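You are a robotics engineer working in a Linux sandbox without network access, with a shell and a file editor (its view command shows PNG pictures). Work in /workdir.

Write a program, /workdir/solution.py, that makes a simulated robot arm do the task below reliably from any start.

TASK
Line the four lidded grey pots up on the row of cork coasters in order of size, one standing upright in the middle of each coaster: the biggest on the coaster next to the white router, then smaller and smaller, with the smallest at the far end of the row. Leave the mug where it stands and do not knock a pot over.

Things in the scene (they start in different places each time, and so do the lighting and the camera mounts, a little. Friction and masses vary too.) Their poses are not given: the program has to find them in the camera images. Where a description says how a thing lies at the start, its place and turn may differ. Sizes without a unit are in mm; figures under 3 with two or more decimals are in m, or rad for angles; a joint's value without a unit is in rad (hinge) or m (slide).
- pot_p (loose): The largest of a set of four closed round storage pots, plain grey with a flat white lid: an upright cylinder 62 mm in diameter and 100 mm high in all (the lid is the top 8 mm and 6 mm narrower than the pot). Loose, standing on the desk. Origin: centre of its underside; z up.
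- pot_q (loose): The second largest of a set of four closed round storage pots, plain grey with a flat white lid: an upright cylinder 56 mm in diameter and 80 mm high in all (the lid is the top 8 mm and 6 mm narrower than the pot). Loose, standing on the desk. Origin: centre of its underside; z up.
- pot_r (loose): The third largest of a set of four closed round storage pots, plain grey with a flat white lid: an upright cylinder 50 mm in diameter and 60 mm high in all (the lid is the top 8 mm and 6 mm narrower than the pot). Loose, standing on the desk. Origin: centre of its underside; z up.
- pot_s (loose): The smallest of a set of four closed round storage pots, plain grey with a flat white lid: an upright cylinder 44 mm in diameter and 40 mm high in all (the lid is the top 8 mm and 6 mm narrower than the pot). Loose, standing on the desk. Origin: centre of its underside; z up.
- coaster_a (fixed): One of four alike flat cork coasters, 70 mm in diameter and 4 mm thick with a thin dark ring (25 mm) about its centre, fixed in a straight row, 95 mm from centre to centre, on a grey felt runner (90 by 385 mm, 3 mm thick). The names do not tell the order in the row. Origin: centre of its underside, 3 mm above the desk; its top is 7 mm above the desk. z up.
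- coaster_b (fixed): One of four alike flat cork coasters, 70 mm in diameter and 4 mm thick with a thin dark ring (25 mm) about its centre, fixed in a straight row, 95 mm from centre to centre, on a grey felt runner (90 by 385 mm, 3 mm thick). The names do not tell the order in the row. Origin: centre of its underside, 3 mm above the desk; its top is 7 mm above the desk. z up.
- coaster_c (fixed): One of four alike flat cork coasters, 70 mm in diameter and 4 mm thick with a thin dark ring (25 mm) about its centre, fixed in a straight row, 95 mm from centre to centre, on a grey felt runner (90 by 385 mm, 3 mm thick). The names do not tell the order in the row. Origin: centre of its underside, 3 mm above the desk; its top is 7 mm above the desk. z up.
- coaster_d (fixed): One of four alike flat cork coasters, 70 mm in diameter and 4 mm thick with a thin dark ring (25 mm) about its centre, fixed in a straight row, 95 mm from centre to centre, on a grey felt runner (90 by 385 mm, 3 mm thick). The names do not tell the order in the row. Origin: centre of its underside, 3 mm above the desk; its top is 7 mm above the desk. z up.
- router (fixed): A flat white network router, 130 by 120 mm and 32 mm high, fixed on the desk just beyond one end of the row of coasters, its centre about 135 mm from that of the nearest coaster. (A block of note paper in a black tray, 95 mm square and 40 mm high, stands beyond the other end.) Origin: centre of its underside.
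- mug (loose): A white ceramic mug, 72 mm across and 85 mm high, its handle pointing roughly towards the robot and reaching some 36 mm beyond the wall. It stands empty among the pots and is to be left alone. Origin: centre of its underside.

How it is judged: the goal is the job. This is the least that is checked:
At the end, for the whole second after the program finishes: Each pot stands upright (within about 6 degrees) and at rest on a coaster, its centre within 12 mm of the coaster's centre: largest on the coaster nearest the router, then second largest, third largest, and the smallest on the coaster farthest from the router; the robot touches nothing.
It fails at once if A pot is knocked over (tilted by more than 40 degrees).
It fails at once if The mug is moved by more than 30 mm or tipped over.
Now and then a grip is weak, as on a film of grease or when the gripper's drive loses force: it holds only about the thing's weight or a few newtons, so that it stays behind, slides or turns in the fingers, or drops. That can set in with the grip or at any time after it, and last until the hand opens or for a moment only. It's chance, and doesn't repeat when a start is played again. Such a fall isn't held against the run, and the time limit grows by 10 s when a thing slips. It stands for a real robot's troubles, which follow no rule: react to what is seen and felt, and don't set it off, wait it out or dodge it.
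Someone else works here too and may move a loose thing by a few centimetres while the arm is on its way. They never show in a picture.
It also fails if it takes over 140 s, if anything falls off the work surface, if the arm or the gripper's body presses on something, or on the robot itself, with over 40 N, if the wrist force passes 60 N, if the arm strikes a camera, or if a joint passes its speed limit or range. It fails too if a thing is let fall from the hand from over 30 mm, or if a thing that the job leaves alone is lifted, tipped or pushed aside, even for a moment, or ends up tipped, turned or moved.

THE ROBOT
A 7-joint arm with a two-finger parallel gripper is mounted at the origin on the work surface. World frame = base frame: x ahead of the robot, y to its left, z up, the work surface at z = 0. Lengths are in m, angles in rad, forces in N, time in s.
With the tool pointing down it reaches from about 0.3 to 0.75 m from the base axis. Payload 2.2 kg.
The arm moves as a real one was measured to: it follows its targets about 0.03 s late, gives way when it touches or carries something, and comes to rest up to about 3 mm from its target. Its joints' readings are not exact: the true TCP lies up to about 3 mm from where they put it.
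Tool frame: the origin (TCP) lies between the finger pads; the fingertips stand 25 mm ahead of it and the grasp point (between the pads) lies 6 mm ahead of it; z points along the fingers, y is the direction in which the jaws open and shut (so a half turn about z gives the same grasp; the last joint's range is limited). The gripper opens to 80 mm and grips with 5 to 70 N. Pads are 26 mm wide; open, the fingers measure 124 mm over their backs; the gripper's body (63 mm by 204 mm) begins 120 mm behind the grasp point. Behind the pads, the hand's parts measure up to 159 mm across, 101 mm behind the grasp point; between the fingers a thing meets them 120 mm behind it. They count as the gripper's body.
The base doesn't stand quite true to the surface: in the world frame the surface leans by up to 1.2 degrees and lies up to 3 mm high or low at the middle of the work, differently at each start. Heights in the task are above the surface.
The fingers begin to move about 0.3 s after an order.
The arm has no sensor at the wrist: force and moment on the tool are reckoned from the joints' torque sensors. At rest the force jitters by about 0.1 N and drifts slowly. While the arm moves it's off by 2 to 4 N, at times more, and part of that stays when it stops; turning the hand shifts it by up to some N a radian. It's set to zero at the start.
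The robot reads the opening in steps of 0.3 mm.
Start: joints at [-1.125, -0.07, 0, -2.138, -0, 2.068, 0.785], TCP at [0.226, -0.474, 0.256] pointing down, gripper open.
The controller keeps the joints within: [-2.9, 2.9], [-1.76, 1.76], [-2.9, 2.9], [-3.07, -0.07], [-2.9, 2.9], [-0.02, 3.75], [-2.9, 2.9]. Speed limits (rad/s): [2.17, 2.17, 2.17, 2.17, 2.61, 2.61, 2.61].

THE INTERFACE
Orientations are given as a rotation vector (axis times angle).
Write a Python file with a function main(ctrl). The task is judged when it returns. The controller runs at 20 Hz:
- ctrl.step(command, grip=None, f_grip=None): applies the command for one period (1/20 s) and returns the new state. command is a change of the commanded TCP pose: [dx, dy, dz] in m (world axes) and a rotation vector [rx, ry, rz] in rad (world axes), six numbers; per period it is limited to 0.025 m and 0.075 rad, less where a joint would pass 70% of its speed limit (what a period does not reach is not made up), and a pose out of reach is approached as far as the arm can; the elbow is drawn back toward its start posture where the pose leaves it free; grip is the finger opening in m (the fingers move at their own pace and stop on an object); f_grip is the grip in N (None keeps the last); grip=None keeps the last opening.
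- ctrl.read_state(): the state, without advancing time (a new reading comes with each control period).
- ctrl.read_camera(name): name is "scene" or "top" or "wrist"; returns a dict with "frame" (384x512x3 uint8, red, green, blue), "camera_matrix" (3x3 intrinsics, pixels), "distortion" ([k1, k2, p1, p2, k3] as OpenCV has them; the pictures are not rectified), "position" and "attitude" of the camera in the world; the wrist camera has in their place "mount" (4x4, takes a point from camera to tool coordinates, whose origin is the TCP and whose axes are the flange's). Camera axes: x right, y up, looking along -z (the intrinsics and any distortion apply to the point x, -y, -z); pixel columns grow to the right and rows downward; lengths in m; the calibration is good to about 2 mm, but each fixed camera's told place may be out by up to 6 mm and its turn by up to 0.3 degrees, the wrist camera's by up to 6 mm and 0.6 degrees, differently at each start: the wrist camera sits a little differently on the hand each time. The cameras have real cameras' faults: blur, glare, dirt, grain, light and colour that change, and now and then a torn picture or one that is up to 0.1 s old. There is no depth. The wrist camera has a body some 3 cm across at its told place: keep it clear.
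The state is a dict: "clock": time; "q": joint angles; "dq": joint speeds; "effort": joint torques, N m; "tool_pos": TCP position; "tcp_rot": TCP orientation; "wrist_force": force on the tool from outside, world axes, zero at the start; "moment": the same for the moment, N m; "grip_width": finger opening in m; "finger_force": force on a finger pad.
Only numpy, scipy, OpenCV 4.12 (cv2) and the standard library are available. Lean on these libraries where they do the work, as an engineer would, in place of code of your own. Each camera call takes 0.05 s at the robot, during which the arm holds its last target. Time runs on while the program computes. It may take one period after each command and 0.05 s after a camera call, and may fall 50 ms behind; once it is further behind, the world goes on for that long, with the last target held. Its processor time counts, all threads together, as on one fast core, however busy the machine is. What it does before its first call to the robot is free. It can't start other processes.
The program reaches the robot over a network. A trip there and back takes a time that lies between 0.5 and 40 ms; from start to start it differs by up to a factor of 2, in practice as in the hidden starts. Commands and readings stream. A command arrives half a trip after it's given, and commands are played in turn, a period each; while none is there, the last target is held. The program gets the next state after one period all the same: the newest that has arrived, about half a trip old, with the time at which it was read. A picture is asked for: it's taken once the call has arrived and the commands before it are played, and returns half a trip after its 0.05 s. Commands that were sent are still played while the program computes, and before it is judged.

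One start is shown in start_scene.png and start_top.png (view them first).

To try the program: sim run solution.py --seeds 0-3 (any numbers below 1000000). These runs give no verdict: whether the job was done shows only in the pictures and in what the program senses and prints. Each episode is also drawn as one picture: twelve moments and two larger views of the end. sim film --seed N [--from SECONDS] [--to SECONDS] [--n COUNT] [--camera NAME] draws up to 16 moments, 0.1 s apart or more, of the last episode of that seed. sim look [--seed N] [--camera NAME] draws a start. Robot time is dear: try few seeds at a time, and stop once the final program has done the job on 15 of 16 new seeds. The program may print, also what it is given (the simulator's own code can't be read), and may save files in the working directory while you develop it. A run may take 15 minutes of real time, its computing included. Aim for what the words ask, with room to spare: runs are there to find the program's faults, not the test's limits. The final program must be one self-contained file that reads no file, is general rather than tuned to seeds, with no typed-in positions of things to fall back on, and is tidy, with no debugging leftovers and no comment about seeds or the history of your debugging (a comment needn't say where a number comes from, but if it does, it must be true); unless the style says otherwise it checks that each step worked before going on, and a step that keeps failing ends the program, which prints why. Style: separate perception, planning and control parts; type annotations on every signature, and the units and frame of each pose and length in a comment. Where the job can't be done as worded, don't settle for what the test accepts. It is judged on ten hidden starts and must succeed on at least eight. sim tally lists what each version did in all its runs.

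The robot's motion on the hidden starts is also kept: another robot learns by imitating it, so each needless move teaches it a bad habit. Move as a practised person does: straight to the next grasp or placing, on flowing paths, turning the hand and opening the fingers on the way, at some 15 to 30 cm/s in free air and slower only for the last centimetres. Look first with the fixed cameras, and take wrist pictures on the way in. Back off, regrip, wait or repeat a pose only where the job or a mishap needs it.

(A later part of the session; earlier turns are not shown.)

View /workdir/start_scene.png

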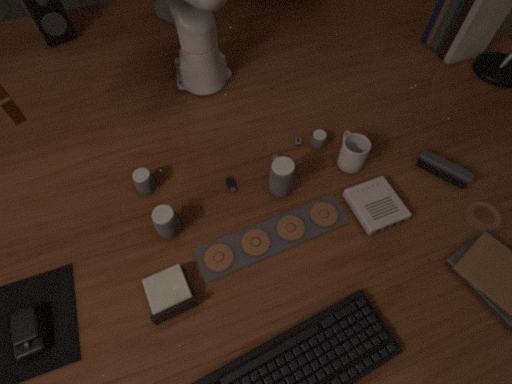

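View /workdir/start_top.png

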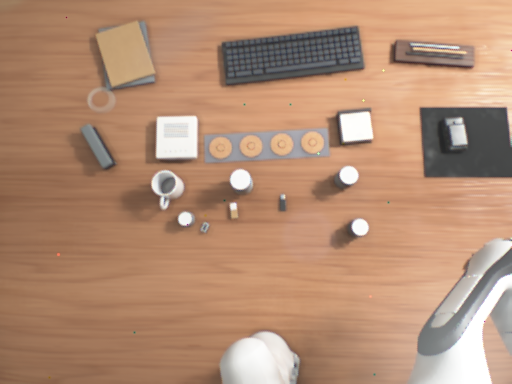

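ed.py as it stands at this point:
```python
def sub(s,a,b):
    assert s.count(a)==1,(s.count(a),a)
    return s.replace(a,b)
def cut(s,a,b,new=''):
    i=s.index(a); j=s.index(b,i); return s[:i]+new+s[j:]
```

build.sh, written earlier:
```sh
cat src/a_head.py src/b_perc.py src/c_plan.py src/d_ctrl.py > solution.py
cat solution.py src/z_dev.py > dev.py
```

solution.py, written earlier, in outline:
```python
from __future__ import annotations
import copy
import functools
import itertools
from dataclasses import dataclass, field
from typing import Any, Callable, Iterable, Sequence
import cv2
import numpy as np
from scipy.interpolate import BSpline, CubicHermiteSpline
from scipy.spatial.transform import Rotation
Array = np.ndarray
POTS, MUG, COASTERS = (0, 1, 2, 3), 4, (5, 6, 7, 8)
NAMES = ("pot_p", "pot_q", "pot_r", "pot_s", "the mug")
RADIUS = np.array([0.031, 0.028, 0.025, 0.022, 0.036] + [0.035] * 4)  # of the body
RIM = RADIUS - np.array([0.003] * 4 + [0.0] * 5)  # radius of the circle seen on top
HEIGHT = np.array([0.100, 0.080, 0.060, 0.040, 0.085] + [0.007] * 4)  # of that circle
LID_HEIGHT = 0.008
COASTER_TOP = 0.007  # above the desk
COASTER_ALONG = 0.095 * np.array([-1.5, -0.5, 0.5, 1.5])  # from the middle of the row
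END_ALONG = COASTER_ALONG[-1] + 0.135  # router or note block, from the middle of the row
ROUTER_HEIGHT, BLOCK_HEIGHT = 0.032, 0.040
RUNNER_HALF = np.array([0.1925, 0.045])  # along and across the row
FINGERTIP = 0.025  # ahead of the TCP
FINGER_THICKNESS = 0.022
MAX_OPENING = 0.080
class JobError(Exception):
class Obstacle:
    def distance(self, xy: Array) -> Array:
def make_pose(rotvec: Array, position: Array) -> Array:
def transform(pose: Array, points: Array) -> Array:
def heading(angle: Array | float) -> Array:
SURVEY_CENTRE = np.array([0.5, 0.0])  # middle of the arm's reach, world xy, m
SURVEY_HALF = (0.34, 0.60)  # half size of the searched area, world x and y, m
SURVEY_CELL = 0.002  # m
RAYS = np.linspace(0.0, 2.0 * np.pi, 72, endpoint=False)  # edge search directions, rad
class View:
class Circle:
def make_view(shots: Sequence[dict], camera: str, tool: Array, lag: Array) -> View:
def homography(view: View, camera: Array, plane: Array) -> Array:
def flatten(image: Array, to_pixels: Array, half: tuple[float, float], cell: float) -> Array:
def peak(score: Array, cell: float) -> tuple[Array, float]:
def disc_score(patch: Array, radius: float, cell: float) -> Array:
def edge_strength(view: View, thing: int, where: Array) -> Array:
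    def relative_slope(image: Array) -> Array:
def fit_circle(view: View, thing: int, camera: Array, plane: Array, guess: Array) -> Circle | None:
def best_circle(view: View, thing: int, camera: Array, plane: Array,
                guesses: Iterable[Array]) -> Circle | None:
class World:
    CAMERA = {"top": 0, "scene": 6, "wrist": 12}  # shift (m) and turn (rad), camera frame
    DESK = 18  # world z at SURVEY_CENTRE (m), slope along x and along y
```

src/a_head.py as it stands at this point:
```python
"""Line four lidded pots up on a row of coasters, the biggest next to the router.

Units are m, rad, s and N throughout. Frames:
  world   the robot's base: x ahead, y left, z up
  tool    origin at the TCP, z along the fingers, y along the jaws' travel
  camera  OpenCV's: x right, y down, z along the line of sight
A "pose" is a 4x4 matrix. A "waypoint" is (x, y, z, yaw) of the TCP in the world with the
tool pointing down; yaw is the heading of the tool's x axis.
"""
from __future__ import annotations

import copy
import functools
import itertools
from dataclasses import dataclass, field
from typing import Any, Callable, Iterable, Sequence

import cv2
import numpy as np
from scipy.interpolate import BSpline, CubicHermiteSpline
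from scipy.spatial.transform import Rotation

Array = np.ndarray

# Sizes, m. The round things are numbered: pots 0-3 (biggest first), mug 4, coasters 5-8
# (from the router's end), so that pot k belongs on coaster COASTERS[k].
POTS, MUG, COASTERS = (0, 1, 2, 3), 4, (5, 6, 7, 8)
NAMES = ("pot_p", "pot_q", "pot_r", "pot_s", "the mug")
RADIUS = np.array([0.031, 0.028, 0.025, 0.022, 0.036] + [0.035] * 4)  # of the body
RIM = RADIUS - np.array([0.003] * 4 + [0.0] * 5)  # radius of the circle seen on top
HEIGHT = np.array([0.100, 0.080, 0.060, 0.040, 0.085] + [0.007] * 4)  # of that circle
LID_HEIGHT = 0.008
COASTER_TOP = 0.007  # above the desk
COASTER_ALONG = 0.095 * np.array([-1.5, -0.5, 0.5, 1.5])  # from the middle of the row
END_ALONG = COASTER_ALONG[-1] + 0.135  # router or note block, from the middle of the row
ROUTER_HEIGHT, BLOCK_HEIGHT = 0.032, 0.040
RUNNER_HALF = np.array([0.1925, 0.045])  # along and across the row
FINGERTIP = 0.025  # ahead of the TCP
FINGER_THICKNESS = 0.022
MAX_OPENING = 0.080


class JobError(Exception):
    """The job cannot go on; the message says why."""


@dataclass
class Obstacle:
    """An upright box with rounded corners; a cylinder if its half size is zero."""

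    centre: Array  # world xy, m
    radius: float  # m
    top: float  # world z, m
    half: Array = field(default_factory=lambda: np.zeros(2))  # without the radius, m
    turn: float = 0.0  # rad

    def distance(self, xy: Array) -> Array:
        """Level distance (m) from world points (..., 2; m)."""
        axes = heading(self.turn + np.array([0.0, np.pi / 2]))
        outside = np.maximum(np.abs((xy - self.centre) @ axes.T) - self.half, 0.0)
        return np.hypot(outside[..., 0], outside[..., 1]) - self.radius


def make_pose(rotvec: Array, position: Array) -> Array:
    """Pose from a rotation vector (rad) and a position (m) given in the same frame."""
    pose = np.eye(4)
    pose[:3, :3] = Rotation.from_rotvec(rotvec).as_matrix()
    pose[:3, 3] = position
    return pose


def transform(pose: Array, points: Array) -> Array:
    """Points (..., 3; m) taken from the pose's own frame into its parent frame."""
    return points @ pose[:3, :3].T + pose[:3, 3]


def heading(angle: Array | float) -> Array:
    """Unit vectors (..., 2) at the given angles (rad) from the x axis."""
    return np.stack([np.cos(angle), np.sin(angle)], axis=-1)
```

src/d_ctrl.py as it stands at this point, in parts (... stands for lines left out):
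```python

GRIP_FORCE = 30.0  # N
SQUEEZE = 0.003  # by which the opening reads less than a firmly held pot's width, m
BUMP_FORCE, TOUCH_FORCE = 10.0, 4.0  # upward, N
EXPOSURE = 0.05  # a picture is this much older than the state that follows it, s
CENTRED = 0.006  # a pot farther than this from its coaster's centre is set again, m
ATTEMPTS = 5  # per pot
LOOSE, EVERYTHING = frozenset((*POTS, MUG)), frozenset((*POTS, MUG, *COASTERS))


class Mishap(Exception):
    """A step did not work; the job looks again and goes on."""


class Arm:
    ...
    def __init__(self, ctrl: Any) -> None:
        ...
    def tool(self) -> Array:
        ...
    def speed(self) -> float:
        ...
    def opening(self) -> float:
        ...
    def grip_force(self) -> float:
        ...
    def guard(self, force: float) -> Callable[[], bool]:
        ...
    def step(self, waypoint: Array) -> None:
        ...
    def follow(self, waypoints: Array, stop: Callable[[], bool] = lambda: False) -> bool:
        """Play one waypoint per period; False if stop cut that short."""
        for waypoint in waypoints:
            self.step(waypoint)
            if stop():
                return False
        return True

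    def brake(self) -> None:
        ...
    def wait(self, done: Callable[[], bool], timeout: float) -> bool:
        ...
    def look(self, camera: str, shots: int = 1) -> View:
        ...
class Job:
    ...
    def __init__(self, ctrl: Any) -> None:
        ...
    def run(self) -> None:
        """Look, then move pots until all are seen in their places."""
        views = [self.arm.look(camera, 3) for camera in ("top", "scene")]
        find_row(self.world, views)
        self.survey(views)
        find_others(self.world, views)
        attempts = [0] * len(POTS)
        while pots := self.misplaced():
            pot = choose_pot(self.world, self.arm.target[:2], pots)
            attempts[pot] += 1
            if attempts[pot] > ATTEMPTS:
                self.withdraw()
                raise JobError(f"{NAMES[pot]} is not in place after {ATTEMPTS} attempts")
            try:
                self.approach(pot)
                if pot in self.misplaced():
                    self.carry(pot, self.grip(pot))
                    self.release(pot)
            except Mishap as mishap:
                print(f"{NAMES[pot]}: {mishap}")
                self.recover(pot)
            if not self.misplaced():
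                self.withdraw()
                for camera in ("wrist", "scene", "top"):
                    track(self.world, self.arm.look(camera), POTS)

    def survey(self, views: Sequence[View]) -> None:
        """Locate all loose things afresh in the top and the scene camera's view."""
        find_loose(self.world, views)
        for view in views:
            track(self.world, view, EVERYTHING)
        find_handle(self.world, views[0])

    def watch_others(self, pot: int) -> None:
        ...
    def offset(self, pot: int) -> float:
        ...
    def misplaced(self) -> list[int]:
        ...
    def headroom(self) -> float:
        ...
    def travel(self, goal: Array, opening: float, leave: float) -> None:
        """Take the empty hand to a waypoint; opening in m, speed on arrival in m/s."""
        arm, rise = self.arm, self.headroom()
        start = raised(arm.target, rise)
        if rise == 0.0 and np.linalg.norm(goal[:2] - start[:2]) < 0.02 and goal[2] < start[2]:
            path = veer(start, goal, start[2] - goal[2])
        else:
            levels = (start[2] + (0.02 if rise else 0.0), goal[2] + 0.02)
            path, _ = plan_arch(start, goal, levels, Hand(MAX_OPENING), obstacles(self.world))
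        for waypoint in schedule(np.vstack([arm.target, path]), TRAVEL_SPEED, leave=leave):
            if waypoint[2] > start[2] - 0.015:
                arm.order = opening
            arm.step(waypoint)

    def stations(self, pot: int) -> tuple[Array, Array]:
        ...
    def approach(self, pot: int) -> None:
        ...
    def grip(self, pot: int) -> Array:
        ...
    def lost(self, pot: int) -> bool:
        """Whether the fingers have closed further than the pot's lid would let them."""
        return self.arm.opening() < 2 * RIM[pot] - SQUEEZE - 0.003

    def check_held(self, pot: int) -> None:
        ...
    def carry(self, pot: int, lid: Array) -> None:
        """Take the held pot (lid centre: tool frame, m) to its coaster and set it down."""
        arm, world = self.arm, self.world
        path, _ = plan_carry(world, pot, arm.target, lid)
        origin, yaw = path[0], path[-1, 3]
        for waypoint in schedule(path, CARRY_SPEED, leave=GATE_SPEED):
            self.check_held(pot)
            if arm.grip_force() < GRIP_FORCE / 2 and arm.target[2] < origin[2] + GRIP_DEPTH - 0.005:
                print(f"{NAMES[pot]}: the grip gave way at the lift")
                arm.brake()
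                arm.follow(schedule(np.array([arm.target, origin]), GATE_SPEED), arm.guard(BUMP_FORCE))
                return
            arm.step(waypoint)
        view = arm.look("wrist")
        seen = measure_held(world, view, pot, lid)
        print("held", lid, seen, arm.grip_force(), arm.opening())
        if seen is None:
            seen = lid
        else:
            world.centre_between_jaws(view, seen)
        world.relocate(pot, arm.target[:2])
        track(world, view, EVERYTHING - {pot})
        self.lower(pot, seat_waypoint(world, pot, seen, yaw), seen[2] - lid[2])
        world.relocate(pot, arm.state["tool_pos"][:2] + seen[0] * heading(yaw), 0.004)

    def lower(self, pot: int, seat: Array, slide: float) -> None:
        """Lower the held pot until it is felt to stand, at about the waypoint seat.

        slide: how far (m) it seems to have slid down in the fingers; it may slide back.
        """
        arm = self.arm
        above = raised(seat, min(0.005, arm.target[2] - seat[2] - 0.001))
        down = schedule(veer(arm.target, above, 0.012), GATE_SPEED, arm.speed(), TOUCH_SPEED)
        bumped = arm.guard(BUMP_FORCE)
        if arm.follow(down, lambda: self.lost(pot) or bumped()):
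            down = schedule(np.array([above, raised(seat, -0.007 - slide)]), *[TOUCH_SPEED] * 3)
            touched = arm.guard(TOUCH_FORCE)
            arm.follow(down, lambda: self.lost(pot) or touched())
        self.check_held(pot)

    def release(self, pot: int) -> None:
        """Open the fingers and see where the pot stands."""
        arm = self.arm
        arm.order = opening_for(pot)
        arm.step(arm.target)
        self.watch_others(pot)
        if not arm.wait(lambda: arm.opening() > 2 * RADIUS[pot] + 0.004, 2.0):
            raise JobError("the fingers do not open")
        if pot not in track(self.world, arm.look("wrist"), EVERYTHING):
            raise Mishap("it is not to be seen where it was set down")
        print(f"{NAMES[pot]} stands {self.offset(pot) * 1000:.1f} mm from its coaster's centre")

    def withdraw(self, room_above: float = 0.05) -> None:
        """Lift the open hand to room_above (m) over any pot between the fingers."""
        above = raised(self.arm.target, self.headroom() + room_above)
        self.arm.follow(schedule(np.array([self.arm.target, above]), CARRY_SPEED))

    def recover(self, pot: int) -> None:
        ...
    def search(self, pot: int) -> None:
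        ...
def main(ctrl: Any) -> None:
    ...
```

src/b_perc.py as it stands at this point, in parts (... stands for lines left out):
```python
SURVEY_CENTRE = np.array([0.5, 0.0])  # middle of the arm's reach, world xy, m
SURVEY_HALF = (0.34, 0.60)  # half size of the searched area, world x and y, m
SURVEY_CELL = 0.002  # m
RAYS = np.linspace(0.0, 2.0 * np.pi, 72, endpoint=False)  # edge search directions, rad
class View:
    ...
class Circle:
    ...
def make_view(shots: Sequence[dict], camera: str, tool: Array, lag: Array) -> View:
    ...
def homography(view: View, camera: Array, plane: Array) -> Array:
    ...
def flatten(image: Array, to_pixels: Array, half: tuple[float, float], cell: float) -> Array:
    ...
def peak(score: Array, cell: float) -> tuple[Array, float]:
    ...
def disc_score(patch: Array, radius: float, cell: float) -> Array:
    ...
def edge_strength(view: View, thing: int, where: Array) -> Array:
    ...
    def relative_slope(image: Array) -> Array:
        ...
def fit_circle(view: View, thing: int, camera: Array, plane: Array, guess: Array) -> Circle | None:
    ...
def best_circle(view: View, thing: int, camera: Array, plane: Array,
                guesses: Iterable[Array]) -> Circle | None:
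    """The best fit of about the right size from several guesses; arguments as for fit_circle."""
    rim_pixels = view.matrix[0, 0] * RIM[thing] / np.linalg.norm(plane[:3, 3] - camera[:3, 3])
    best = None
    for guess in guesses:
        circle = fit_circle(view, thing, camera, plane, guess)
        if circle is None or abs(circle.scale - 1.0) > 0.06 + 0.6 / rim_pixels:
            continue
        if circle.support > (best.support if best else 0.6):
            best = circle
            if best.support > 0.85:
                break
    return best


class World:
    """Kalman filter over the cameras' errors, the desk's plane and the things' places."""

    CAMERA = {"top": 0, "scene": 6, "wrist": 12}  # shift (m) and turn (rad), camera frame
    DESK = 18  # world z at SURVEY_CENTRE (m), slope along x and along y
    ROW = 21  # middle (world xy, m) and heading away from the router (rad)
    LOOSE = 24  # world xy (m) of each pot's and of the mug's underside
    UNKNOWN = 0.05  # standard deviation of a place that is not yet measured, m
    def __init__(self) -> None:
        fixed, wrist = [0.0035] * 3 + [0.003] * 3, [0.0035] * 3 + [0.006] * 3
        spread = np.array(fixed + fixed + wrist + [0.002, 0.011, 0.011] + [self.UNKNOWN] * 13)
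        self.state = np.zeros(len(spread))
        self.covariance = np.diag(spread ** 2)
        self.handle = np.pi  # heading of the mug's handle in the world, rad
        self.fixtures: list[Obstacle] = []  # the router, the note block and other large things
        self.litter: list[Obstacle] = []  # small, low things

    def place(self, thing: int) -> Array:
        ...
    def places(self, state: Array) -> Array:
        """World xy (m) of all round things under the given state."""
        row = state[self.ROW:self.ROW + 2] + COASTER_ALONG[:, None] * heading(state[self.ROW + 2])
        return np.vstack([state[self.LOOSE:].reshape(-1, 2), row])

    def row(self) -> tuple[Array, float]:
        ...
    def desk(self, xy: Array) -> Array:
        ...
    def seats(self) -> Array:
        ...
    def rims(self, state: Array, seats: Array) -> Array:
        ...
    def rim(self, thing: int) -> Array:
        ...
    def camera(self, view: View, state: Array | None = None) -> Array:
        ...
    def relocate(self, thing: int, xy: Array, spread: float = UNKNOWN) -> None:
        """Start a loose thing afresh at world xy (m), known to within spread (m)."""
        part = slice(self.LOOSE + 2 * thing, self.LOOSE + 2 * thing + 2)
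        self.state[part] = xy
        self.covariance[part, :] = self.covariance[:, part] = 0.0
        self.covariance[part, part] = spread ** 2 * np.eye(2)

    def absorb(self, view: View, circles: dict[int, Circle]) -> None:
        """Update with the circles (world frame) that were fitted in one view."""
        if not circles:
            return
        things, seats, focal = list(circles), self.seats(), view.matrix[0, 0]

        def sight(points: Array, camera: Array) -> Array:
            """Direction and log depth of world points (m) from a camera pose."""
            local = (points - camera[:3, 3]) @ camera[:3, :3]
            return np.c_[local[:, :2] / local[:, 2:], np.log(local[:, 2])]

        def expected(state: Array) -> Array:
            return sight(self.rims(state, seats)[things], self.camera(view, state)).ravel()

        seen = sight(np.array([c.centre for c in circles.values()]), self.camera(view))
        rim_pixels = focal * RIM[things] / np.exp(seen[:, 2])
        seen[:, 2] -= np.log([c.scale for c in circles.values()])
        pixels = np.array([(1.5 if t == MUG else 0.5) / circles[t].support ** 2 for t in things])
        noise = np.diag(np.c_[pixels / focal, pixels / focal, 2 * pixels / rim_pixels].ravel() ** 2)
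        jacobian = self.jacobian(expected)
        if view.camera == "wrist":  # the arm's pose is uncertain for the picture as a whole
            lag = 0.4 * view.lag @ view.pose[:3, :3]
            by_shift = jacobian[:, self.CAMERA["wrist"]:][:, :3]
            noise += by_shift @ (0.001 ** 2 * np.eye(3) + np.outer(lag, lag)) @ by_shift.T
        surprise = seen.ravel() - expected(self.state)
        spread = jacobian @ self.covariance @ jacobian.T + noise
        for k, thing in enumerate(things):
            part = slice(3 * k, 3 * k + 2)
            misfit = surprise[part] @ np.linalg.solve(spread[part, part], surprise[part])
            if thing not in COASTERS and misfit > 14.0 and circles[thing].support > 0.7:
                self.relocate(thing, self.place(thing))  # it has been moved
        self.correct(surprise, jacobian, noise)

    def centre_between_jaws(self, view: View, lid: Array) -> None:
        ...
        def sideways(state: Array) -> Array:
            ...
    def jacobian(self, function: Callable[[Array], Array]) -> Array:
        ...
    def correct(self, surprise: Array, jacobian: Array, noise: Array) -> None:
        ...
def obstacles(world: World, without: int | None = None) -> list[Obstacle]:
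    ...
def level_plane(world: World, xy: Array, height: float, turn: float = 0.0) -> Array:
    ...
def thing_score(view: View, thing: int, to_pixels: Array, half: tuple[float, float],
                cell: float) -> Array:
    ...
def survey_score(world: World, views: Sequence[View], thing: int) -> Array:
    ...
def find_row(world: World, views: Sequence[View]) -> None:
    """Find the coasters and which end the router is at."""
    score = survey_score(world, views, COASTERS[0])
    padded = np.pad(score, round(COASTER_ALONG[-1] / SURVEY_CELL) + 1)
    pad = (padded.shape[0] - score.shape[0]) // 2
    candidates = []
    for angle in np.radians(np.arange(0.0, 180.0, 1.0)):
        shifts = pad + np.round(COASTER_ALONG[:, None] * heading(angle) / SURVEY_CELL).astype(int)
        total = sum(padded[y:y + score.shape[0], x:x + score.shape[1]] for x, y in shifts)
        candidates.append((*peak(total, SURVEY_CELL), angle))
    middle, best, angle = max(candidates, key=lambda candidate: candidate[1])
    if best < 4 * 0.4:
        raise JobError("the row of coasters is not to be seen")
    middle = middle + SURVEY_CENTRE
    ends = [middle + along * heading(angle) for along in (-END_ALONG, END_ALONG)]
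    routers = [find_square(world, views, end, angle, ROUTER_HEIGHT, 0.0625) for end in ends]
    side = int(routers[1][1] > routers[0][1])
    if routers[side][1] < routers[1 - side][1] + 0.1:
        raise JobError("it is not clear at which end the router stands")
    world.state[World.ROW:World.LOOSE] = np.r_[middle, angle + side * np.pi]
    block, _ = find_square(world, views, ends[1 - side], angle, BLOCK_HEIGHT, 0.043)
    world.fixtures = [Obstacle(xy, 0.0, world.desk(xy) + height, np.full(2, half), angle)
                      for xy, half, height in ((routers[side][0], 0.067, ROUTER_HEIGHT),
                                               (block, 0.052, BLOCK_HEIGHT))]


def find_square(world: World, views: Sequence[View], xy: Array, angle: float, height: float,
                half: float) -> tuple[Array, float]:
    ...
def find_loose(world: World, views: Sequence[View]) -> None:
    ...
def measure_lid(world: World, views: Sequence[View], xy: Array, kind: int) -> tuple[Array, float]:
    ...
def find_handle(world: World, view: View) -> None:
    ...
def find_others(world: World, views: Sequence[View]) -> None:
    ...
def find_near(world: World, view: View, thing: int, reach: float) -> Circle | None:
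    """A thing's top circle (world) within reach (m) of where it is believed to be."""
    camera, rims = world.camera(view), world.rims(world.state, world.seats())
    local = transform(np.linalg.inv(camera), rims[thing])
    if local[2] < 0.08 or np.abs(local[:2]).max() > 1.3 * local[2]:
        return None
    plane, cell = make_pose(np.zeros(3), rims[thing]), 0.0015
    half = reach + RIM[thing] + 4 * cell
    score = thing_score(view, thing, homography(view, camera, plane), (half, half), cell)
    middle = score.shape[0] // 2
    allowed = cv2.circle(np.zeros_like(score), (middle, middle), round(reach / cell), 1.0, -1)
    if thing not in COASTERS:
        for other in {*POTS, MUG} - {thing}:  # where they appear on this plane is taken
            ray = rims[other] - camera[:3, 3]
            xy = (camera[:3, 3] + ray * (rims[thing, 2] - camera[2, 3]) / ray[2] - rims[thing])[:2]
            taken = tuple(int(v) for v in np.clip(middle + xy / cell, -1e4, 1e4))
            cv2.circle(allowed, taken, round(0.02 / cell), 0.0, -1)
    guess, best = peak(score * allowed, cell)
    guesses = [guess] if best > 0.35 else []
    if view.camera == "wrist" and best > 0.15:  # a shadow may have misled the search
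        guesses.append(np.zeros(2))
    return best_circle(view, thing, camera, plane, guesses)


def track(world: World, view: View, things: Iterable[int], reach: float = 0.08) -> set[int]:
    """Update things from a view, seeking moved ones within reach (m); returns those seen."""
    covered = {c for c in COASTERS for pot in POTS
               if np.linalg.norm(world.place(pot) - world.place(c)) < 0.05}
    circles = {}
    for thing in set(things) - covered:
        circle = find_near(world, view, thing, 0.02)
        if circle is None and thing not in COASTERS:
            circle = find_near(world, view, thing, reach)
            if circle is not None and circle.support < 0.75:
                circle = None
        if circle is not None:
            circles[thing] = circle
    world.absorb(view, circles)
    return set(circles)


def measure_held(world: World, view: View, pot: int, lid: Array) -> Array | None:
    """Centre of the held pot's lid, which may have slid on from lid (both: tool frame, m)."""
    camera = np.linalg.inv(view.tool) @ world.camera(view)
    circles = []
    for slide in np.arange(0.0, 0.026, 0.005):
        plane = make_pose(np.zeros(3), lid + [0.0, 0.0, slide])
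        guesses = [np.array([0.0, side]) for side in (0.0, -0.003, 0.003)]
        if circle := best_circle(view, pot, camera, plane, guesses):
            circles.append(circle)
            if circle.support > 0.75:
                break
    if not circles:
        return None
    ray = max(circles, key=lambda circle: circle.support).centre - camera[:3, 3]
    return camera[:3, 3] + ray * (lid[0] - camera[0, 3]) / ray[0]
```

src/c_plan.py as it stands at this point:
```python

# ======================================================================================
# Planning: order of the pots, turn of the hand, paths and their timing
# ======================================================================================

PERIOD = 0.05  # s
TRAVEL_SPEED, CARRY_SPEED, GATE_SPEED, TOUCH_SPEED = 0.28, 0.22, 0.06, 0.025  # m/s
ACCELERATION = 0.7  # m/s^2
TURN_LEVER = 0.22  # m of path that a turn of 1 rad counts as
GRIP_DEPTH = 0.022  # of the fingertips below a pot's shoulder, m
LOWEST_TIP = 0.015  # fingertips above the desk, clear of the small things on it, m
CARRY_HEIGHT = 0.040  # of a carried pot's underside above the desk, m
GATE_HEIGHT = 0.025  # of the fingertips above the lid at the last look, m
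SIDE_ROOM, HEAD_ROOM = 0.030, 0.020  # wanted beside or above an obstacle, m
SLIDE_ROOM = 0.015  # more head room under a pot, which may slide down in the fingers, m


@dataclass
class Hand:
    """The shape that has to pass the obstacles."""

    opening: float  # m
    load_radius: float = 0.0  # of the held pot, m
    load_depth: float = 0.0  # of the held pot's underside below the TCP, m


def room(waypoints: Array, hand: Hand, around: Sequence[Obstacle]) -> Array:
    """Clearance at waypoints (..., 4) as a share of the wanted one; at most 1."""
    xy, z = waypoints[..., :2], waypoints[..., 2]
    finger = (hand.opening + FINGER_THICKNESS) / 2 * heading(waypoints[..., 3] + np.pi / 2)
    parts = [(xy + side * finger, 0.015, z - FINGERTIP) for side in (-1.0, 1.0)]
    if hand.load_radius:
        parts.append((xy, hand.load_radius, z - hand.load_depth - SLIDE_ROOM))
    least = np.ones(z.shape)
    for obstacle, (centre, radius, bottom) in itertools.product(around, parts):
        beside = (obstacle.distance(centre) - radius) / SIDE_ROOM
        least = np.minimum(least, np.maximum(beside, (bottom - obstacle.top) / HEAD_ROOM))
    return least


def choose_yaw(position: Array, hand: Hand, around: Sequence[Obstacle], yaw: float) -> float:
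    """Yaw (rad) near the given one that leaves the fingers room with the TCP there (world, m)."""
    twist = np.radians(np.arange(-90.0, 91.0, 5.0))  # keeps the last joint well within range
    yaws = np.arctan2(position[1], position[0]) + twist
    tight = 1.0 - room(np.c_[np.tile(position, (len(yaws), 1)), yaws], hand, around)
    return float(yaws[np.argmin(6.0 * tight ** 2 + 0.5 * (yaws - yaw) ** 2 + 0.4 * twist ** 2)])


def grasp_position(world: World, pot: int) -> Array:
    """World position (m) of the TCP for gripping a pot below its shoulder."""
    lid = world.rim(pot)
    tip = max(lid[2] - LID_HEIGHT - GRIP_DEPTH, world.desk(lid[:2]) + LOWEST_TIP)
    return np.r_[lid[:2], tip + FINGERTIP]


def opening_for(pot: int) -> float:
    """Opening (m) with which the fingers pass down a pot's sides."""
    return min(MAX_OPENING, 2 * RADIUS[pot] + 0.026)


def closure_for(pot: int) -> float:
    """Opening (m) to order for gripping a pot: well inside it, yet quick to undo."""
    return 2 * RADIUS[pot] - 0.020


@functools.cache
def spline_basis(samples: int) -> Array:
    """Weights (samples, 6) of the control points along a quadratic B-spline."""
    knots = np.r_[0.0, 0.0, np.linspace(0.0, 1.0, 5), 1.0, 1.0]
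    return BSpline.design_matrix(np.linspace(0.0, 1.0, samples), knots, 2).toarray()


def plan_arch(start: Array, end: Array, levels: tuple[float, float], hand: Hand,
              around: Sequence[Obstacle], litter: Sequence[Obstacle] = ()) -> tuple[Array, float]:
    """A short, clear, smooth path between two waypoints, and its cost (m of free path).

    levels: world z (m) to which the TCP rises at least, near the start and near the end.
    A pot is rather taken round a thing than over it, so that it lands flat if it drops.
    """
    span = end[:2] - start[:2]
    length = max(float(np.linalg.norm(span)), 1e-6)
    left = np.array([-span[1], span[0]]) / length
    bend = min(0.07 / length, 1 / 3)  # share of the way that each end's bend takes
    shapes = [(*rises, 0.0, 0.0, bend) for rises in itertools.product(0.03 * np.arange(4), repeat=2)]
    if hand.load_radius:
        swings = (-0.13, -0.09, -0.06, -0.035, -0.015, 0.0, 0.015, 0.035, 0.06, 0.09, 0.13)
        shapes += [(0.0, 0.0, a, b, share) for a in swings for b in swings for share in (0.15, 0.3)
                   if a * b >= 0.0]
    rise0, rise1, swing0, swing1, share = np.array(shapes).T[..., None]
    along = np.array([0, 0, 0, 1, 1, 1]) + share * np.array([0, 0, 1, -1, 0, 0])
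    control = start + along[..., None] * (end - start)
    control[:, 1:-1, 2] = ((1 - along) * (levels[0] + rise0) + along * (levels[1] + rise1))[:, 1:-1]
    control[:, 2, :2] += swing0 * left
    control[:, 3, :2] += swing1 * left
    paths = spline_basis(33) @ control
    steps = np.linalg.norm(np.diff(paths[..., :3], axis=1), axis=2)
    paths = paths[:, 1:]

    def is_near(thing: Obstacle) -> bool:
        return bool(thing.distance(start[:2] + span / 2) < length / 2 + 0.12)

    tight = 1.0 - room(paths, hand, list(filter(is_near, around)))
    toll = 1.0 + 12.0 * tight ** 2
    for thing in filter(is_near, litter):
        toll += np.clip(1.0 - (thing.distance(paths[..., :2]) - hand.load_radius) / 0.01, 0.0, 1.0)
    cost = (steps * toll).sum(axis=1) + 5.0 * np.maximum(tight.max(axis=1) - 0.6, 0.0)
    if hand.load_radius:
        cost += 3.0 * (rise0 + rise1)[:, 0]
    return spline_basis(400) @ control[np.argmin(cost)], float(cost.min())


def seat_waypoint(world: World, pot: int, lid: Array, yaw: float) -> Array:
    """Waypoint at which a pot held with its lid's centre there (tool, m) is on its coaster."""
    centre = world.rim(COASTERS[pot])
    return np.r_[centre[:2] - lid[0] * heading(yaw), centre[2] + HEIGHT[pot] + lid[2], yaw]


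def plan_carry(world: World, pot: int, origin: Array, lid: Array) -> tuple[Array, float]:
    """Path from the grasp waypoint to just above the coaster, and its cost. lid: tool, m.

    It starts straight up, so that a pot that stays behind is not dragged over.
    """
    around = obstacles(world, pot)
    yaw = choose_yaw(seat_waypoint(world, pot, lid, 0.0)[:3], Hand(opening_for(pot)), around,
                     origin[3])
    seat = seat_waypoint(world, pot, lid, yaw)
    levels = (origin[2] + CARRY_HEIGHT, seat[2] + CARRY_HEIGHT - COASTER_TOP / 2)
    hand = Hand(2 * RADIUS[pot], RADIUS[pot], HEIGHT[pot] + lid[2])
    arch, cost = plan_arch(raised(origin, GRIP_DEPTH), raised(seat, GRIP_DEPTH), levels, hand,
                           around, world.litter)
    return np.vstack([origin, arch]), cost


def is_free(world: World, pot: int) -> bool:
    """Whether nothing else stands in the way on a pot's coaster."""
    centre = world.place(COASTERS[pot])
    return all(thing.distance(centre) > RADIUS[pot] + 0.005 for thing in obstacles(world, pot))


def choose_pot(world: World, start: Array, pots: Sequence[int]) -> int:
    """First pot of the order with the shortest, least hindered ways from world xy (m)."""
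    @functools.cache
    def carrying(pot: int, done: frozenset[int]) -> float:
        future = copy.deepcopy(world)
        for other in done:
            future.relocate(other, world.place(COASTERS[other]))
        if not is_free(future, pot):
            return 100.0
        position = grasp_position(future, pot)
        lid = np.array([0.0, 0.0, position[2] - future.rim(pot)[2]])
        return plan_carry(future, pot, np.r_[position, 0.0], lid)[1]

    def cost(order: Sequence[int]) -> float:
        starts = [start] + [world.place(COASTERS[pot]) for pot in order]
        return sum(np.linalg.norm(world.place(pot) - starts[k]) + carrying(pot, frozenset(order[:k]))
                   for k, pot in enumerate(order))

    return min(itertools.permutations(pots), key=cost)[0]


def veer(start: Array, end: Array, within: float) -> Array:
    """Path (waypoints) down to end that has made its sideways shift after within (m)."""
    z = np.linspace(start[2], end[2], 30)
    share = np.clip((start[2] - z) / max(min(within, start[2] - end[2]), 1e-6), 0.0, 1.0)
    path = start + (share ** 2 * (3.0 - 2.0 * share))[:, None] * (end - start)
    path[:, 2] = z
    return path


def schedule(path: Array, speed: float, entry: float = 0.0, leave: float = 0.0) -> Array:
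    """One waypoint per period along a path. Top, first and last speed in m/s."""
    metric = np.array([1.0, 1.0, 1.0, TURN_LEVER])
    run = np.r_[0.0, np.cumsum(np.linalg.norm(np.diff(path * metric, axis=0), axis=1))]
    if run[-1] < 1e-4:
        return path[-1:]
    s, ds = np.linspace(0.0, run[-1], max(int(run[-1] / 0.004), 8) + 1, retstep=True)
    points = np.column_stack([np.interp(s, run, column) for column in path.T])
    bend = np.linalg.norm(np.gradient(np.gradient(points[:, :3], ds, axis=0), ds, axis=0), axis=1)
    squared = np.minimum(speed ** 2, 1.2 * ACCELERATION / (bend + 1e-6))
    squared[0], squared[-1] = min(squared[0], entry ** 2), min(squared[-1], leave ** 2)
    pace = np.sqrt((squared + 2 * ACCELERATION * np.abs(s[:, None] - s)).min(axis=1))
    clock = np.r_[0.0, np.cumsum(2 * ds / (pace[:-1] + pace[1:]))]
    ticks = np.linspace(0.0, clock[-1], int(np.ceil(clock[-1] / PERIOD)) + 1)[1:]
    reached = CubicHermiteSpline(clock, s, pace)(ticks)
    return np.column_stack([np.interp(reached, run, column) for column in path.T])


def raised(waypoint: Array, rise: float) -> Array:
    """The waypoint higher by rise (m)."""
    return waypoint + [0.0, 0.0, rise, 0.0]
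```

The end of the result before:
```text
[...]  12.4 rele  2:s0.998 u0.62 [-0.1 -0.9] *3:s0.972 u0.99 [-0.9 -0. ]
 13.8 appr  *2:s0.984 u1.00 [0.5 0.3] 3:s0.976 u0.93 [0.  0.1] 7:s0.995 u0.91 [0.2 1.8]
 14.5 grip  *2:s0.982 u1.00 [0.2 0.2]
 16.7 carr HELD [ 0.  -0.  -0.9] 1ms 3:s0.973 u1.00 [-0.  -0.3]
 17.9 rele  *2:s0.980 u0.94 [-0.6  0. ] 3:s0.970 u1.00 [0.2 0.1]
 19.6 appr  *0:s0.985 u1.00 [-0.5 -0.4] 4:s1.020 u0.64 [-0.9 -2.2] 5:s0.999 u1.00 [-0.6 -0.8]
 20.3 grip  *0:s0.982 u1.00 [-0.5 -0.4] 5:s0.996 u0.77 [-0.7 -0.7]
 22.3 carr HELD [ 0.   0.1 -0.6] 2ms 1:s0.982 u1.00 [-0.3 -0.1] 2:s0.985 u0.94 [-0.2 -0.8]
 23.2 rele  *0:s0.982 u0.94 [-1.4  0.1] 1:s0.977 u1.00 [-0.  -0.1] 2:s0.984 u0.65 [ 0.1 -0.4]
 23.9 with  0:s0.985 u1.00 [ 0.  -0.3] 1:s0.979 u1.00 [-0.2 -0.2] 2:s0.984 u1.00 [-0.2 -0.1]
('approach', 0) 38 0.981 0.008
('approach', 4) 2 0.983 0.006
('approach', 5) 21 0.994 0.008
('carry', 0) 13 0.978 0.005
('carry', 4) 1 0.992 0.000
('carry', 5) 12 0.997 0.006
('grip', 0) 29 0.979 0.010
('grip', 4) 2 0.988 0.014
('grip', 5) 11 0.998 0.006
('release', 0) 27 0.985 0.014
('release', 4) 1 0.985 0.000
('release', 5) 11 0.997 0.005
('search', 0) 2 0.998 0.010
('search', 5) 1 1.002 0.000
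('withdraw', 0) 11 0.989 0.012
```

```bash
cd /workdir; python3 - <<'E'
from ed import *
s=open('src/a_head.py').read()
s=sub(s,"RIM = RADIUS - np.array([0.003] * 4 + [0.0] * 5)  # radius of the circle seen on top","RIM = RADIUS - np.array([0.0035] * 4 + [0.0005] + [0.0] * 4)  # of the circle seen on top")
s=sub(s,"NAMES = ","LOOSE, EVERYTHING = frozenset((*POTS, MUG)), frozenset((*POTS, MUG, *COASTERS))\nNAMES = ")
open('src/a_head.py','w').write(s)

s=open('src/b_perc.py').read()
s=sub(s,"    LOOSE = 24","    PLACES = 24").replace("self.LOOSE","self.PLACES").replace("World.LOOSE","World.PLACES")
s=sub(s,"for other in {*POTS, MUG} - {thing}:","for other in LOOSE - {thing}:")
s=cut(s,"    if local[2] < 0.08 or","    plane, cell = make_pose(np.zeros(3), rims",'''    if local[2] < 0.08:
        return None
    pixel = view.matrix[:2] @ local / local[2]
    size, slack = np.array(view.white.shape[::-1]), view.matrix[0, 0] * reach / local[2] / 2
    if np.any(pixel < -slack) or np.any(pixel > size + slack):
        return None
''')
s=cut(s,"        if circle is None and thing not in COASTERS:","        if circle is not None:\n            circles[thing]",'''        support = circle.support if circle else 0.0
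        if support < 0.8 and thing in LOOSE:
            farther = find_near(world, view, thing, reach)
            if farther and farther.support > max(support, 0.8 if view.camera == "wrist" else 0.9):
                circle = farther
''')
s=sub(s,"    world.absorb(view, circles)\n","    world.absorb(view, circles)\n    world.unseen -= set(circles)\n")
s=sub(s,"        self.handle = ","        self.unseen: set[int] = set()  # pots that no picture has shown since they were held\n        self.handle = ")
s=sub(s,"np.arange(0.0, 0.026, 0.005)","np.arange(0.0, 0.031, 0.005)")
open('src/b_perc.py','w').write(s)

s=open('src/c_plan.py').read()
s=sub(s,"SLIDE_ROOM = ","BERTH = 0.035  # more room beside loose things where it comes cheap, as they may be moved, m\nSLIDE_ROOM = ")
s=sub(s,"litter: Sequence[Obstacle] = ())","shunned: Sequence[Obstacle] = ())")
s=sub(s,"filter(is_near, litter)","filter(is_near, shunned)")
s=sub(s,"    A pot is rather taken round a thing than over it, so that it lands flat if it drops.\n","    A pot is rather taken round a thing than over it, so that it lands flat if it drops;\n    passing over a shunned place counts as twice the way.\n")
s=sub(s,"""    arch, cost = plan_arch(raised(origin, GRIP_DEPTH), raised(seat, GRIP_DEPTH), levels, hand,
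                           around, world.litter)""","""    berths = [Obstacle(world.place(thing), RADIUS[thing] + BERTH, 0.0)
              for thing in LOOSE - {pot} if not world.seats()[thing]]
    arch, cost = plan_arch(raised(origin, GRIP_DEPTH), raised(seat, GRIP_DEPTH), levels, hand,
                           around, world.litter + berths)""")
s=sub(s,"def seat_waypoint",'''def plan_travel(world: World, start: Array, goal: Array, leaving: bool) -> Array:
    """Path of the empty hand between two waypoints; leaving: it rises from a pot."""
    if not leaving and np.linalg.norm(goal[:2] - start[:2]) < 0.02 and goal[2] < start[2]:
        return veer(start, goal, start[2] - goal[2])
    levels = (start[2] + (HEAD_ROOM if leaving else 0.0), goal[2] + HEAD_ROOM)
    around = [replace(thing, radius=thing.radius + BERTH / 2) for thing in obstacles(world)]
    return plan_arch(start, goal, levels, Hand(MAX_OPENING), around)[0]


def seat_waypoint''')
open('src/c_plan.py','w').write(s)
s=open('src/a_head.py').read()
s=sub(s,"dataclass, field","dataclass, field, replace")
open('src/a_head.py','w').write(s)

s=open('src/d_ctrl.py').read()
s=sub(s,"LOOSE, EVERYTHING = frozenset((*POTS, MUG)), frozenset((*POTS, MUG, *COASTERS))\n","")
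s=sub(s,"""            if stop():
                return False""","""            if stop():
                self.velocity = np.zeros(4)
                return False""")
s=cut(s,"        if rise == 0.0 and","        for waypoint in schedule(np.vstack([arm.target, path])","        path = plan_travel(self.world, start, goal, rise > 0.0)\n")
s=cut(s,"            if attempts[pot] > ATTEMPTS:","    def survey",'''            if attempts[pot] > ATTEMPTS:
                raise JobError(f"{NAMES[pot]} is not in place after {ATTEMPTS} attempts")
            if not is_free(self.world, pot):
                raise JobError(f"something stands in the way on the coaster for {NAMES[pot]}")
            try:
                self.approach(pot)
                if pot in self.misplaced():
                    self.carry(pot, self.grip(pot))
                    self.release(pot)
            except Mishap as mishap:
                print(f"{NAMES[pot]}: {mishap}")
                self.recover(pot)
            if not self.misplaced():
                self.inspect()

    def inspect(self) -> None:
        """Take the hand away and check the whole row."""
        self.withdraw()
        for camera in ("wrist", "scene", "top"):
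            track(self.world, self.arm.look(camera), POTS)
        while self.world.unseen:
            self.search(self.world.unseen.pop())

''')
s=sub(s,"2 * RIM[pot] - SQUEEZE - 0.003","2 * RIM[pot] - SQUEEZE - 0.002")
s=cut(s,"        path, _ = plan_carry(world","    def lower",'''        if not is_free(world, pot):
            return
        path, _ = plan_carry(world, pot, arm.target, lid)
        origin, end, bumped = path[0], path[-1], arm.guard(BUMP_FORCE)
        for waypoint in schedule(path, CARRY_SPEED, leave=GATE_SPEED):
            arm.step(waypoint)
            self.check_held(pot)
            if arm.grip_force() < GRIP_FORCE / 2 and waypoint[2] < origin[2] + GRIP_DEPTH - 0.005:
                print(f"{NAMES[pot]}: the grip gave way at the lift")
                arm.brake()
                arm.follow(schedule(np.array([arm.target, origin]), GATE_SPEED), bumped)
                return
            if bumped() and np.linalg.norm(waypoint[:2] - end[:2]) < 0.01:  # it hangs low
                break
        view = arm.look("wrist")
        seen = measure_held(world, view, pot, lid)
        print("held", lid, seen, arm.grip_force(), arm.opening())
        slide = 0.0
        if seen is not None:
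            world.centre_between_jaws(view, seen)
            slide = max(seen[2] - lid[2], 0.0)
        world.relocate(pot, arm.target[:2])
        track(world, view, EVERYTHING - {pot})
        self.lower(pot, seat_waypoint(world, pot, lid, arm.target[3]), slide)
        world.relocate(pot, arm.state["tool_pos"][:2] + lid[0] * heading(arm.target[3]), 0.004)

''')
s=cut(s,"        \"\"\"Lower the held pot until","        down = schedule(veer",'''        """Lower the held pot until it is felt to stand.

        That is due at the waypoint seat, or sooner by its slide (m) down the fingers.
        """
        arm = self.arm
        above = raised(seat, min(slide + 0.005, arm.target[2] - seat[2] - 0.001))
''')
s=sub(s,"-0.007 - slide","-0.007")
s=cut(s,"        if pot not in track(self.world, arm.look(\"wrist\"), EVERYTHING):\n            raise Mishap(\"it is not to be seen where","    def withdraw",'''        self.world.unseen.add(pot)
        if pot in track(self.world, arm.look("wrist"), EVERYTHING):
            print(f"{NAMES[pot]} stands {self.offset(pot) * 1000:.1f} mm from its coaster's centre")

''')
open('src/d_ctrl.py','w').write(s)
E
sh build.sh
cat > st.py <<'E'
# offline: shift the belief about one loose thing and see whether track() finds the truth or something false
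import pickle,sys,time,numpy as np,cv2,collections
from solution import *
rng=np.random.default_rng(0); R=collections.Counter(); T=[]
for f in sys.argv[1:]:
  L=pickle.load(open(f,'rb'))
  for i,l in enumerate(L):
    if l[0]=='phase': ph=l[1]; pot=l[2][0] if l[2] else None
    if l[0]=='cam': shot=l[2]
    if l[0]=='track' and i>14:
        v=make_view([shot],l[1],np.eye(4),l[3]); v.pose=l[2]
        w=World(); w.state=l[7].copy(); w.covariance=l[4][1].copy(); truth=w.places(w.state)
        t=time.process_time(); seen=track(w,v,l[5]); T.append(time.process_time()-t)
        d=np.linalg.norm(w.places(w.state)-truth,axis=1)
        if d.max()>0.003: print('JUMP',f,i,l[1],ph,np.round(d*1000))
        for k in set(l[5])&LOOSE:
          for rep in range(2):
            w=World(); w.state=l[7].copy(); w.covariance=l[4][1].copy()
            sh=rng.uniform(.01,.05)*heading(rng.uniform(0,7)); w.state[24+2*k:26+2*k]+=sh
            if min(np.linalg.norm(w.place(k)-truth[o])-RADIUS[k]-RADIUS[o] for o in LOOSE-{k})<0: continue
            s=track(w,v,{k}); e=np.linalg.norm(w.place(k)-truth[k])
            key=(l[1],'target' if k==pot and l[1]=='wrist' and ph in('approach','search') else 'mug' if k==4 else 'pot','visible' if k in seen else 'hidden')
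            res='missed' if not s else 'ok' if e<.005 else 'kept' if np.linalg.norm(w.place(k)-truth[k]-sh)<.005 else 'FALSE'
            R[key+(res,)]+=1
            if res=='FALSE' : print(f,i,key,k,'err %.0f shift %.0f'%(e*1000,np.linalg.norm(sh)*1000))
for k in sorted(R): print(k,R[k])
print('cpu',np.percentile(T,[50,90,100]))
E
python3 st.py data/r_*.pkl; python3 t3.py | grep -o 'up[0-9]* room[0-9./]*' | tr '\n' ' '
```

```text
data/r_28896.pkl 56 ('wrist', 'target', 'visible') 3 err 8 shift 13
data/r_28896.pkl 305 ('wrist', 'pot', 'visible') 2 err 6 shift 49
data/r_29188.pkl 469 ('wrist', 'pot', 'visible') 0 err 5 shift 48
data/r_29188.pkl 659 ('wrist', 'pot', 'visible') 2 err 7 shift 16
data/r_29353.pkl 47 ('wrist', 'pot', 'visible') 3 err 10 shift 16
data/r_29353.pkl 278 ('wrist', 'pot', 'visible') 3 err 7 shift 15
data/r_29353.pkl 310 ('wrist', 'pot', 'visible') 3 err 8 shift 44
('scene', 'mug', 'hidden', 'missed') 18
('scene', 'mug', 'visible', 'kept') 18
('scene', 'mug', 'visible', 'missed') 20
('scene', 'mug', 'visible', 'ok') 26
('scene', 'pot', 'hidden', 'kept') 1
('scene', 'pot', 'hidden', 'missed') 34
('scene', 'pot', 'visible', 'missed') 6
('scene', 'pot', 'visible', 'ok') 240
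('top', 'mug', 'hidden', 'missed') 16
('top', 'mug', 'visible', 'kept') 22
('top', 'mug', 'visible', 'missed') 10
('top', 'mug', 'visible', 'ok') 34
('top', 'pot', 'hidden', 'kept') 1
('top', 'pot', 'hidden', 'missed') 75
('top', 'pot', 'visible', 'kept') 1
('top', 'pot', 'visible', 'missed') 3
('top', 'pot', 'visible', 'ok') 197
('wrist', 'mug', 'hidden', 'missed') 140
('wrist', 'mug', 'visible', 'kept') 2
('wrist', 'mug', 'visible', 'missed') 15
('wrist', 'mug', 'visible', 'ok') 11
('wrist', 'pot', 'hidden', 'kept') 1
('wrist', 'pot', 'hidden', 'missed') 394
('wrist', 'pot', 'visible', 'FALSE') 6
('wrist', 'pot', 'visible', 'kept') 8
('wrist', 'pot', 'visible', 'missed') 25
('wrist', 'pot', 'visible', 'ok') 188
('wrist', 'target', 'visible', 'FALSE') 1
('wrist', 'target', 'visible', 'kept') 2
('wrist', 'target', 'visible', 'ok') 43
cpu [0.01935569 0.03003385 0.04358362]
up43 room1.00/0.56/0.97 up43 room1.00/1.00/1.00 up41 room1.00/0.97/0.88 up40 room1.00/1.00/1.00 up40 room1.00/1.00/1.00 up41 room0.85/1.00/1.00 up41 room1.00/0.89/1.00 up40 room1.00/0.90/0.96 up46 room1.00/0.79/1.00 up41 room1.00/1.00/0.88 up40 room1.00/0.44/1.00 up41 room1.00/0.70/0.87 up44 room1.00/1.00/1.00 up44 room1.00/1.00/1.00 up44 room1.00/0.88/0.89 up129 room1.00/0.40/0.97 up42 room1.00/1.00/0.74 up42 room1.00/0.81/0.91 up42 room1.00/1.00/0.91 up41 room1.00/0.88/1.00 up42 room1.00/1.00/1.00 up41 room1.00/0.97/0.92 up39 room1.00/1.00/0.92 up41 room1.00/0.95/0.97 up42 room1.00/1.00/1.00 up41 room1.00/1.00/1.00 up41 room1.00/0.97/0.93 up42 room1.00/0.80/0.99 up44 room1.00/1.00/1.00 up41 room1.00/1.00/1.00 up43 room1.00/1.00/0.89 up46 room1.00/0.97/0.90 up41 room1.00/0.82/1.00 up42 room1.00/0.99/0.90 up43 room1.00/0.91/0.97 up43 room1.00/0.81/0.90
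```

```bash
cd /workdir; python3 - <<'E'
from ed import *
s=open('src/b_perc.py').read()
s=sub(s,"(1.5 if t == MUG else 0.5)","(0.7 if t == MUG else 0.5)")
s=sub(s,"""            if farther and farther.support > max(support, 0.8 if view.camera == "wrist" else 0.9):
""","""            needed = 0.8 if view.camera == "wrist" or thing == MUG else 0.9
            if farther and farther.support > max(support, needed):
""")
open('src/b_perc.py','w').write(s)
s=open('src/c_plan.py').read()
s=sub(s,"tight.max(axis=1) - 0.6","tight.max(axis=1) - 0.55")
open('src/c_plan.py','w').write(s)
E
sh build.sh; python3 st.py data/r_*.pkl | grep -E "JUMP|mug|target"; sim run dev.py --seeds 5-10
```

```text
data/r_28896.pkl 56 ('wrist', 'target', 'visible') 3 err 8 shift 13
data/r_29353.pkl 67 ('scene', 'mug', 'visible') 4 err 6 shift 13
('scene', 'mug', 'hidden', 'missed') 18
('scene', 'mug', 'visible', 'FALSE') 1
('scene', 'mug', 'visible', 'kept') 3
('scene', 'mug', 'visible', 'missed') 2
('scene', 'mug', 'visible', 'ok') 58
('top', 'mug', 'hidden', 'missed') 16
('top', 'mug', 'visible', 'kept') 4
('top', 'mug', 'visible', 'missed') 4
('top', 'mug', 'visible', 'ok') 58
('wrist', 'mug', 'hidden', 'missed') 140
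('wrist', 'mug', 'visible', 'kept') 1
('wrist', 'mug', 'visible', 'missed') 15
('wrist', 'mug', 'visible', 'ok') 12
('wrist', 'target', 'visible', 'FALSE') 1
('wrist', 'target', 'visible', 'kept') 2
('wrist', 'target', 'visible', 'ok') 43
seed 5: ran (29.07 s, 0.75 s of it while the program computed)
  peaks (forces smoothed over 0.04 s; joint_speed as a share of its limit): {'wrist_N': 10.48, 'joint_speed': 0.56}
  printed:
    held [-0.0008 -0.     -0.005 ] [-0.0008  0.0014 -0.0064] 29.990304708480835 0.053436
    pot_q stands 2.4 mm from its coaster's centre
    held [-0.0006 -0.     -0.0049] [-0.0006 -0.     -0.0047] 29.983360469341278 0.059276
    pot_p stands 0.8 mm from its coaster's centre
    held [-0.0005 -0.     -0.0005] [-0.0005  0.0004 -0.0023] 29.989103525877 0.041172
    pot_s stands 1.1 mm from its coaster's centre
    held [-0.0007 -0.     -0.0048] [-0.0007  0.0002 -0.0041] 29.977849423885345 0.047304
    pot_r stands 1.1 mm from its coaster's centre
    All four pots stand on their coasters.
    data/r_28436.pkl clock 27.725
seed 6: ran (26.37 s, 0.79 s of it while the program computed)
  peaks (forces smoothed over 0.04 s; joint_speed as a share of its limit): {'wrist_N': 8.4, 'joint_speed': 0.37}
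  printed:
    held [-0.0007 -0.     -0.0057] [-0.0007  0.001  -0.0067] 29.985791891813278 0.059276
    pot_p stands 1.8 mm from its coaster's centre
    held [-0.001  -0.     -0.0052] [-0.001   0.0003 -0.0066] 29.998856484889984 0.047304
    pot_r stands 2.6 mm from its coaster's centre
    held [-0.0012 -0.     -0.0001] [-0.0012 -0.0002  0.0002] 29.991606026887894 0.041172
    pot_s stands 0.6 mm from its coaster's centre
    held [-0.0008 -0.     -0.005 ] [-0.0008  0.     -0.0051] 29.99161720275879 0.053436
    pot_q stands 1.1 mm from its coaster's centre
    All four pots stand on their coasters.
    data/r_32784.pkl clock 24.9917
seed 7: ran (28.15 s, 0.78 s of it while the program computed)
  peaks (forces smoothed over 0.04 s; joint_speed as a share of its limit): {'wrist_N': 8.74, 'joint_speed': 0.5}
  printed:
    held [-0.0008 -0.     -0.0055] [-0.0008  0.0006 -0.0057] 29.977519512176514 0.059276
    pot_p stands 1.5 mm from its coaster's centre
    held [-0.0008 -0.     -0.0051] [-0.0008  0.0001 -0.0059] 29.98794749379158 0.047304
    pot_r stands 1.5 mm from its coaster's centre
    held [-0.0007 -0.      0.    ] [-0.0007 -0.0001 -0.0005] 29.982528537511826 0.041172
    pot_s stands 0.3 mm from its coaster's centre
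    held [-0.0005 -0.     -0.005 ] [-0.0005 -0.0001 -0.0046] 29.965219795703888 0.053436
    pot_q stands 0.8 mm from its coaster's centre
    All four pots stand on their coasters.
    data/r_25988.pkl clock 26.7917
seed 8: ran (33.26 s, 1.02 s of it while the program computed)
  peaks (forces smoothed over 0.04 s; joint_speed as a share of its limit): {'wrist_N': 13.92, 'joint_speed': 0.39}; upsets: ['pot_p was moved 16 mm at 2.3 s']
  printed:
    pot_p: the fingers came down on something
    held [-0.0011 -0.     -0.0053] [-0.0011 -0.001  -0.0062] 29.992140233516693 0.059276
    pot_p stands 2.7 mm from its coaster's centre
    held [-0.0006 -0.     -0.0051] [-0.0006  0.0001 -0.0054] 29.997984766960144 0.053436
    pot_q stands 1.6 mm from its coaster's centre
    pot_r: the grip gave way at the lift
    pot_r stands 329.2 mm from its coaster's centre
    held [ 0.0001 -0.     -0.0052] [ 0.0001  0.0002 -0.0053] 29.9999038875103 0.046135999999999996
    pot_r stands 1.8 mm from its coaster's centre
    held [-0.0006 -0.     -0.0002] [-0.0006  0.0006 -0.0002] 29.99835580587387 0.03942
    pot_s stands 1.4 mm from its coaster's centre
    All four pots stand on their coasters.
    data/r_31411.pkl clock 31.875
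seed 9: ran (25.32 s, 0.71 s of it while the program computed)
  peaks (forces smoothed over 0.04 s; joint_speed as a share of its limit): {'wrist_N': 6.33, 'joint_speed': 0.49}; upsets: ['pot_p was moved 22 mm at 14.3 s']
  printed:
    held [-0.0005 -0.     -0.0061] [-0.0005  0.0005 -0.0074] 29.973797500133514 0.047304
    pot_r stands 1.7 mm from its coaster's centre
    held [-0.0019 -0.      0.0002] [-0.0019 -0.      0.0004] 24.908461198210716 0.039712
    pot_s stands 1.4 mm from its coaster's centre
    held [-0.0007 -0.     -0.0048] [-0.0007 -0.     -0.0057] 29.99069295823574 0.052268
    pot_q stands 1.7 mm from its coaster's centre
    held [-0.0008 -0.     -0.005 ] [-0.0008  0.0001 -0.0058] 29.9910306930542 0.0584
    pot_p stands 2.1 mm from its coaster's centre
    All four pots stand on their coasters.
    data/r_30027.pkl clock 23.975
seed 10: ran (25.56 s, 0.69 s of it while the program computed)
  peaks (forces smoothed over 0.04 s; joint_speed as a share of its limit): {'wrist_N': 5.09, 'joint_speed': 0.38}
  printed:
    held [-0.0009 -0.     -0.0044] [-0.0009 -0.0031 -0.0046] 29.98968869447708 0.059276
    pot_p stands 2.0 mm from its coaster's centre
    held [-0.0005 -0.     -0.0048] [-0.0005 -0.     -0.0061] 29.998384416103363 0.053436
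    pot_q stands 2.2 mm from its coaster's centre
    held [-0.0008 -0.     -0.005 ] [-0.0008  0.0001 -0.0063] 29.999766647815704 0.047304
    pot_r stands 1.5 mm from its coaster's centre
    held [-0.001  -0.     -0.0002] [-0.001   0.     -0.0013] 29.998811781406403 0.041172
    pot_s stands 1.1 mm from its coaster's centre
    All four pots stand on their coasters.
    data/r_32698.pkl clock 24.2083
seed 5 drawn, picture: /workdir/pics/film_20_5.png
seed 6 drawn, picture: /workdir/pics/film_20_6.png
seed 7 drawn, picture: /workdir/pics/film_20_7.png
seed 8 drawn, picture: /workdir/pics/film_20_8.png
seed 9 drawn, picture: /workdir/pics/film_20_9.png
seed 10 drawn, picture: /workdir/pics/film_20_10.png
6 run
```

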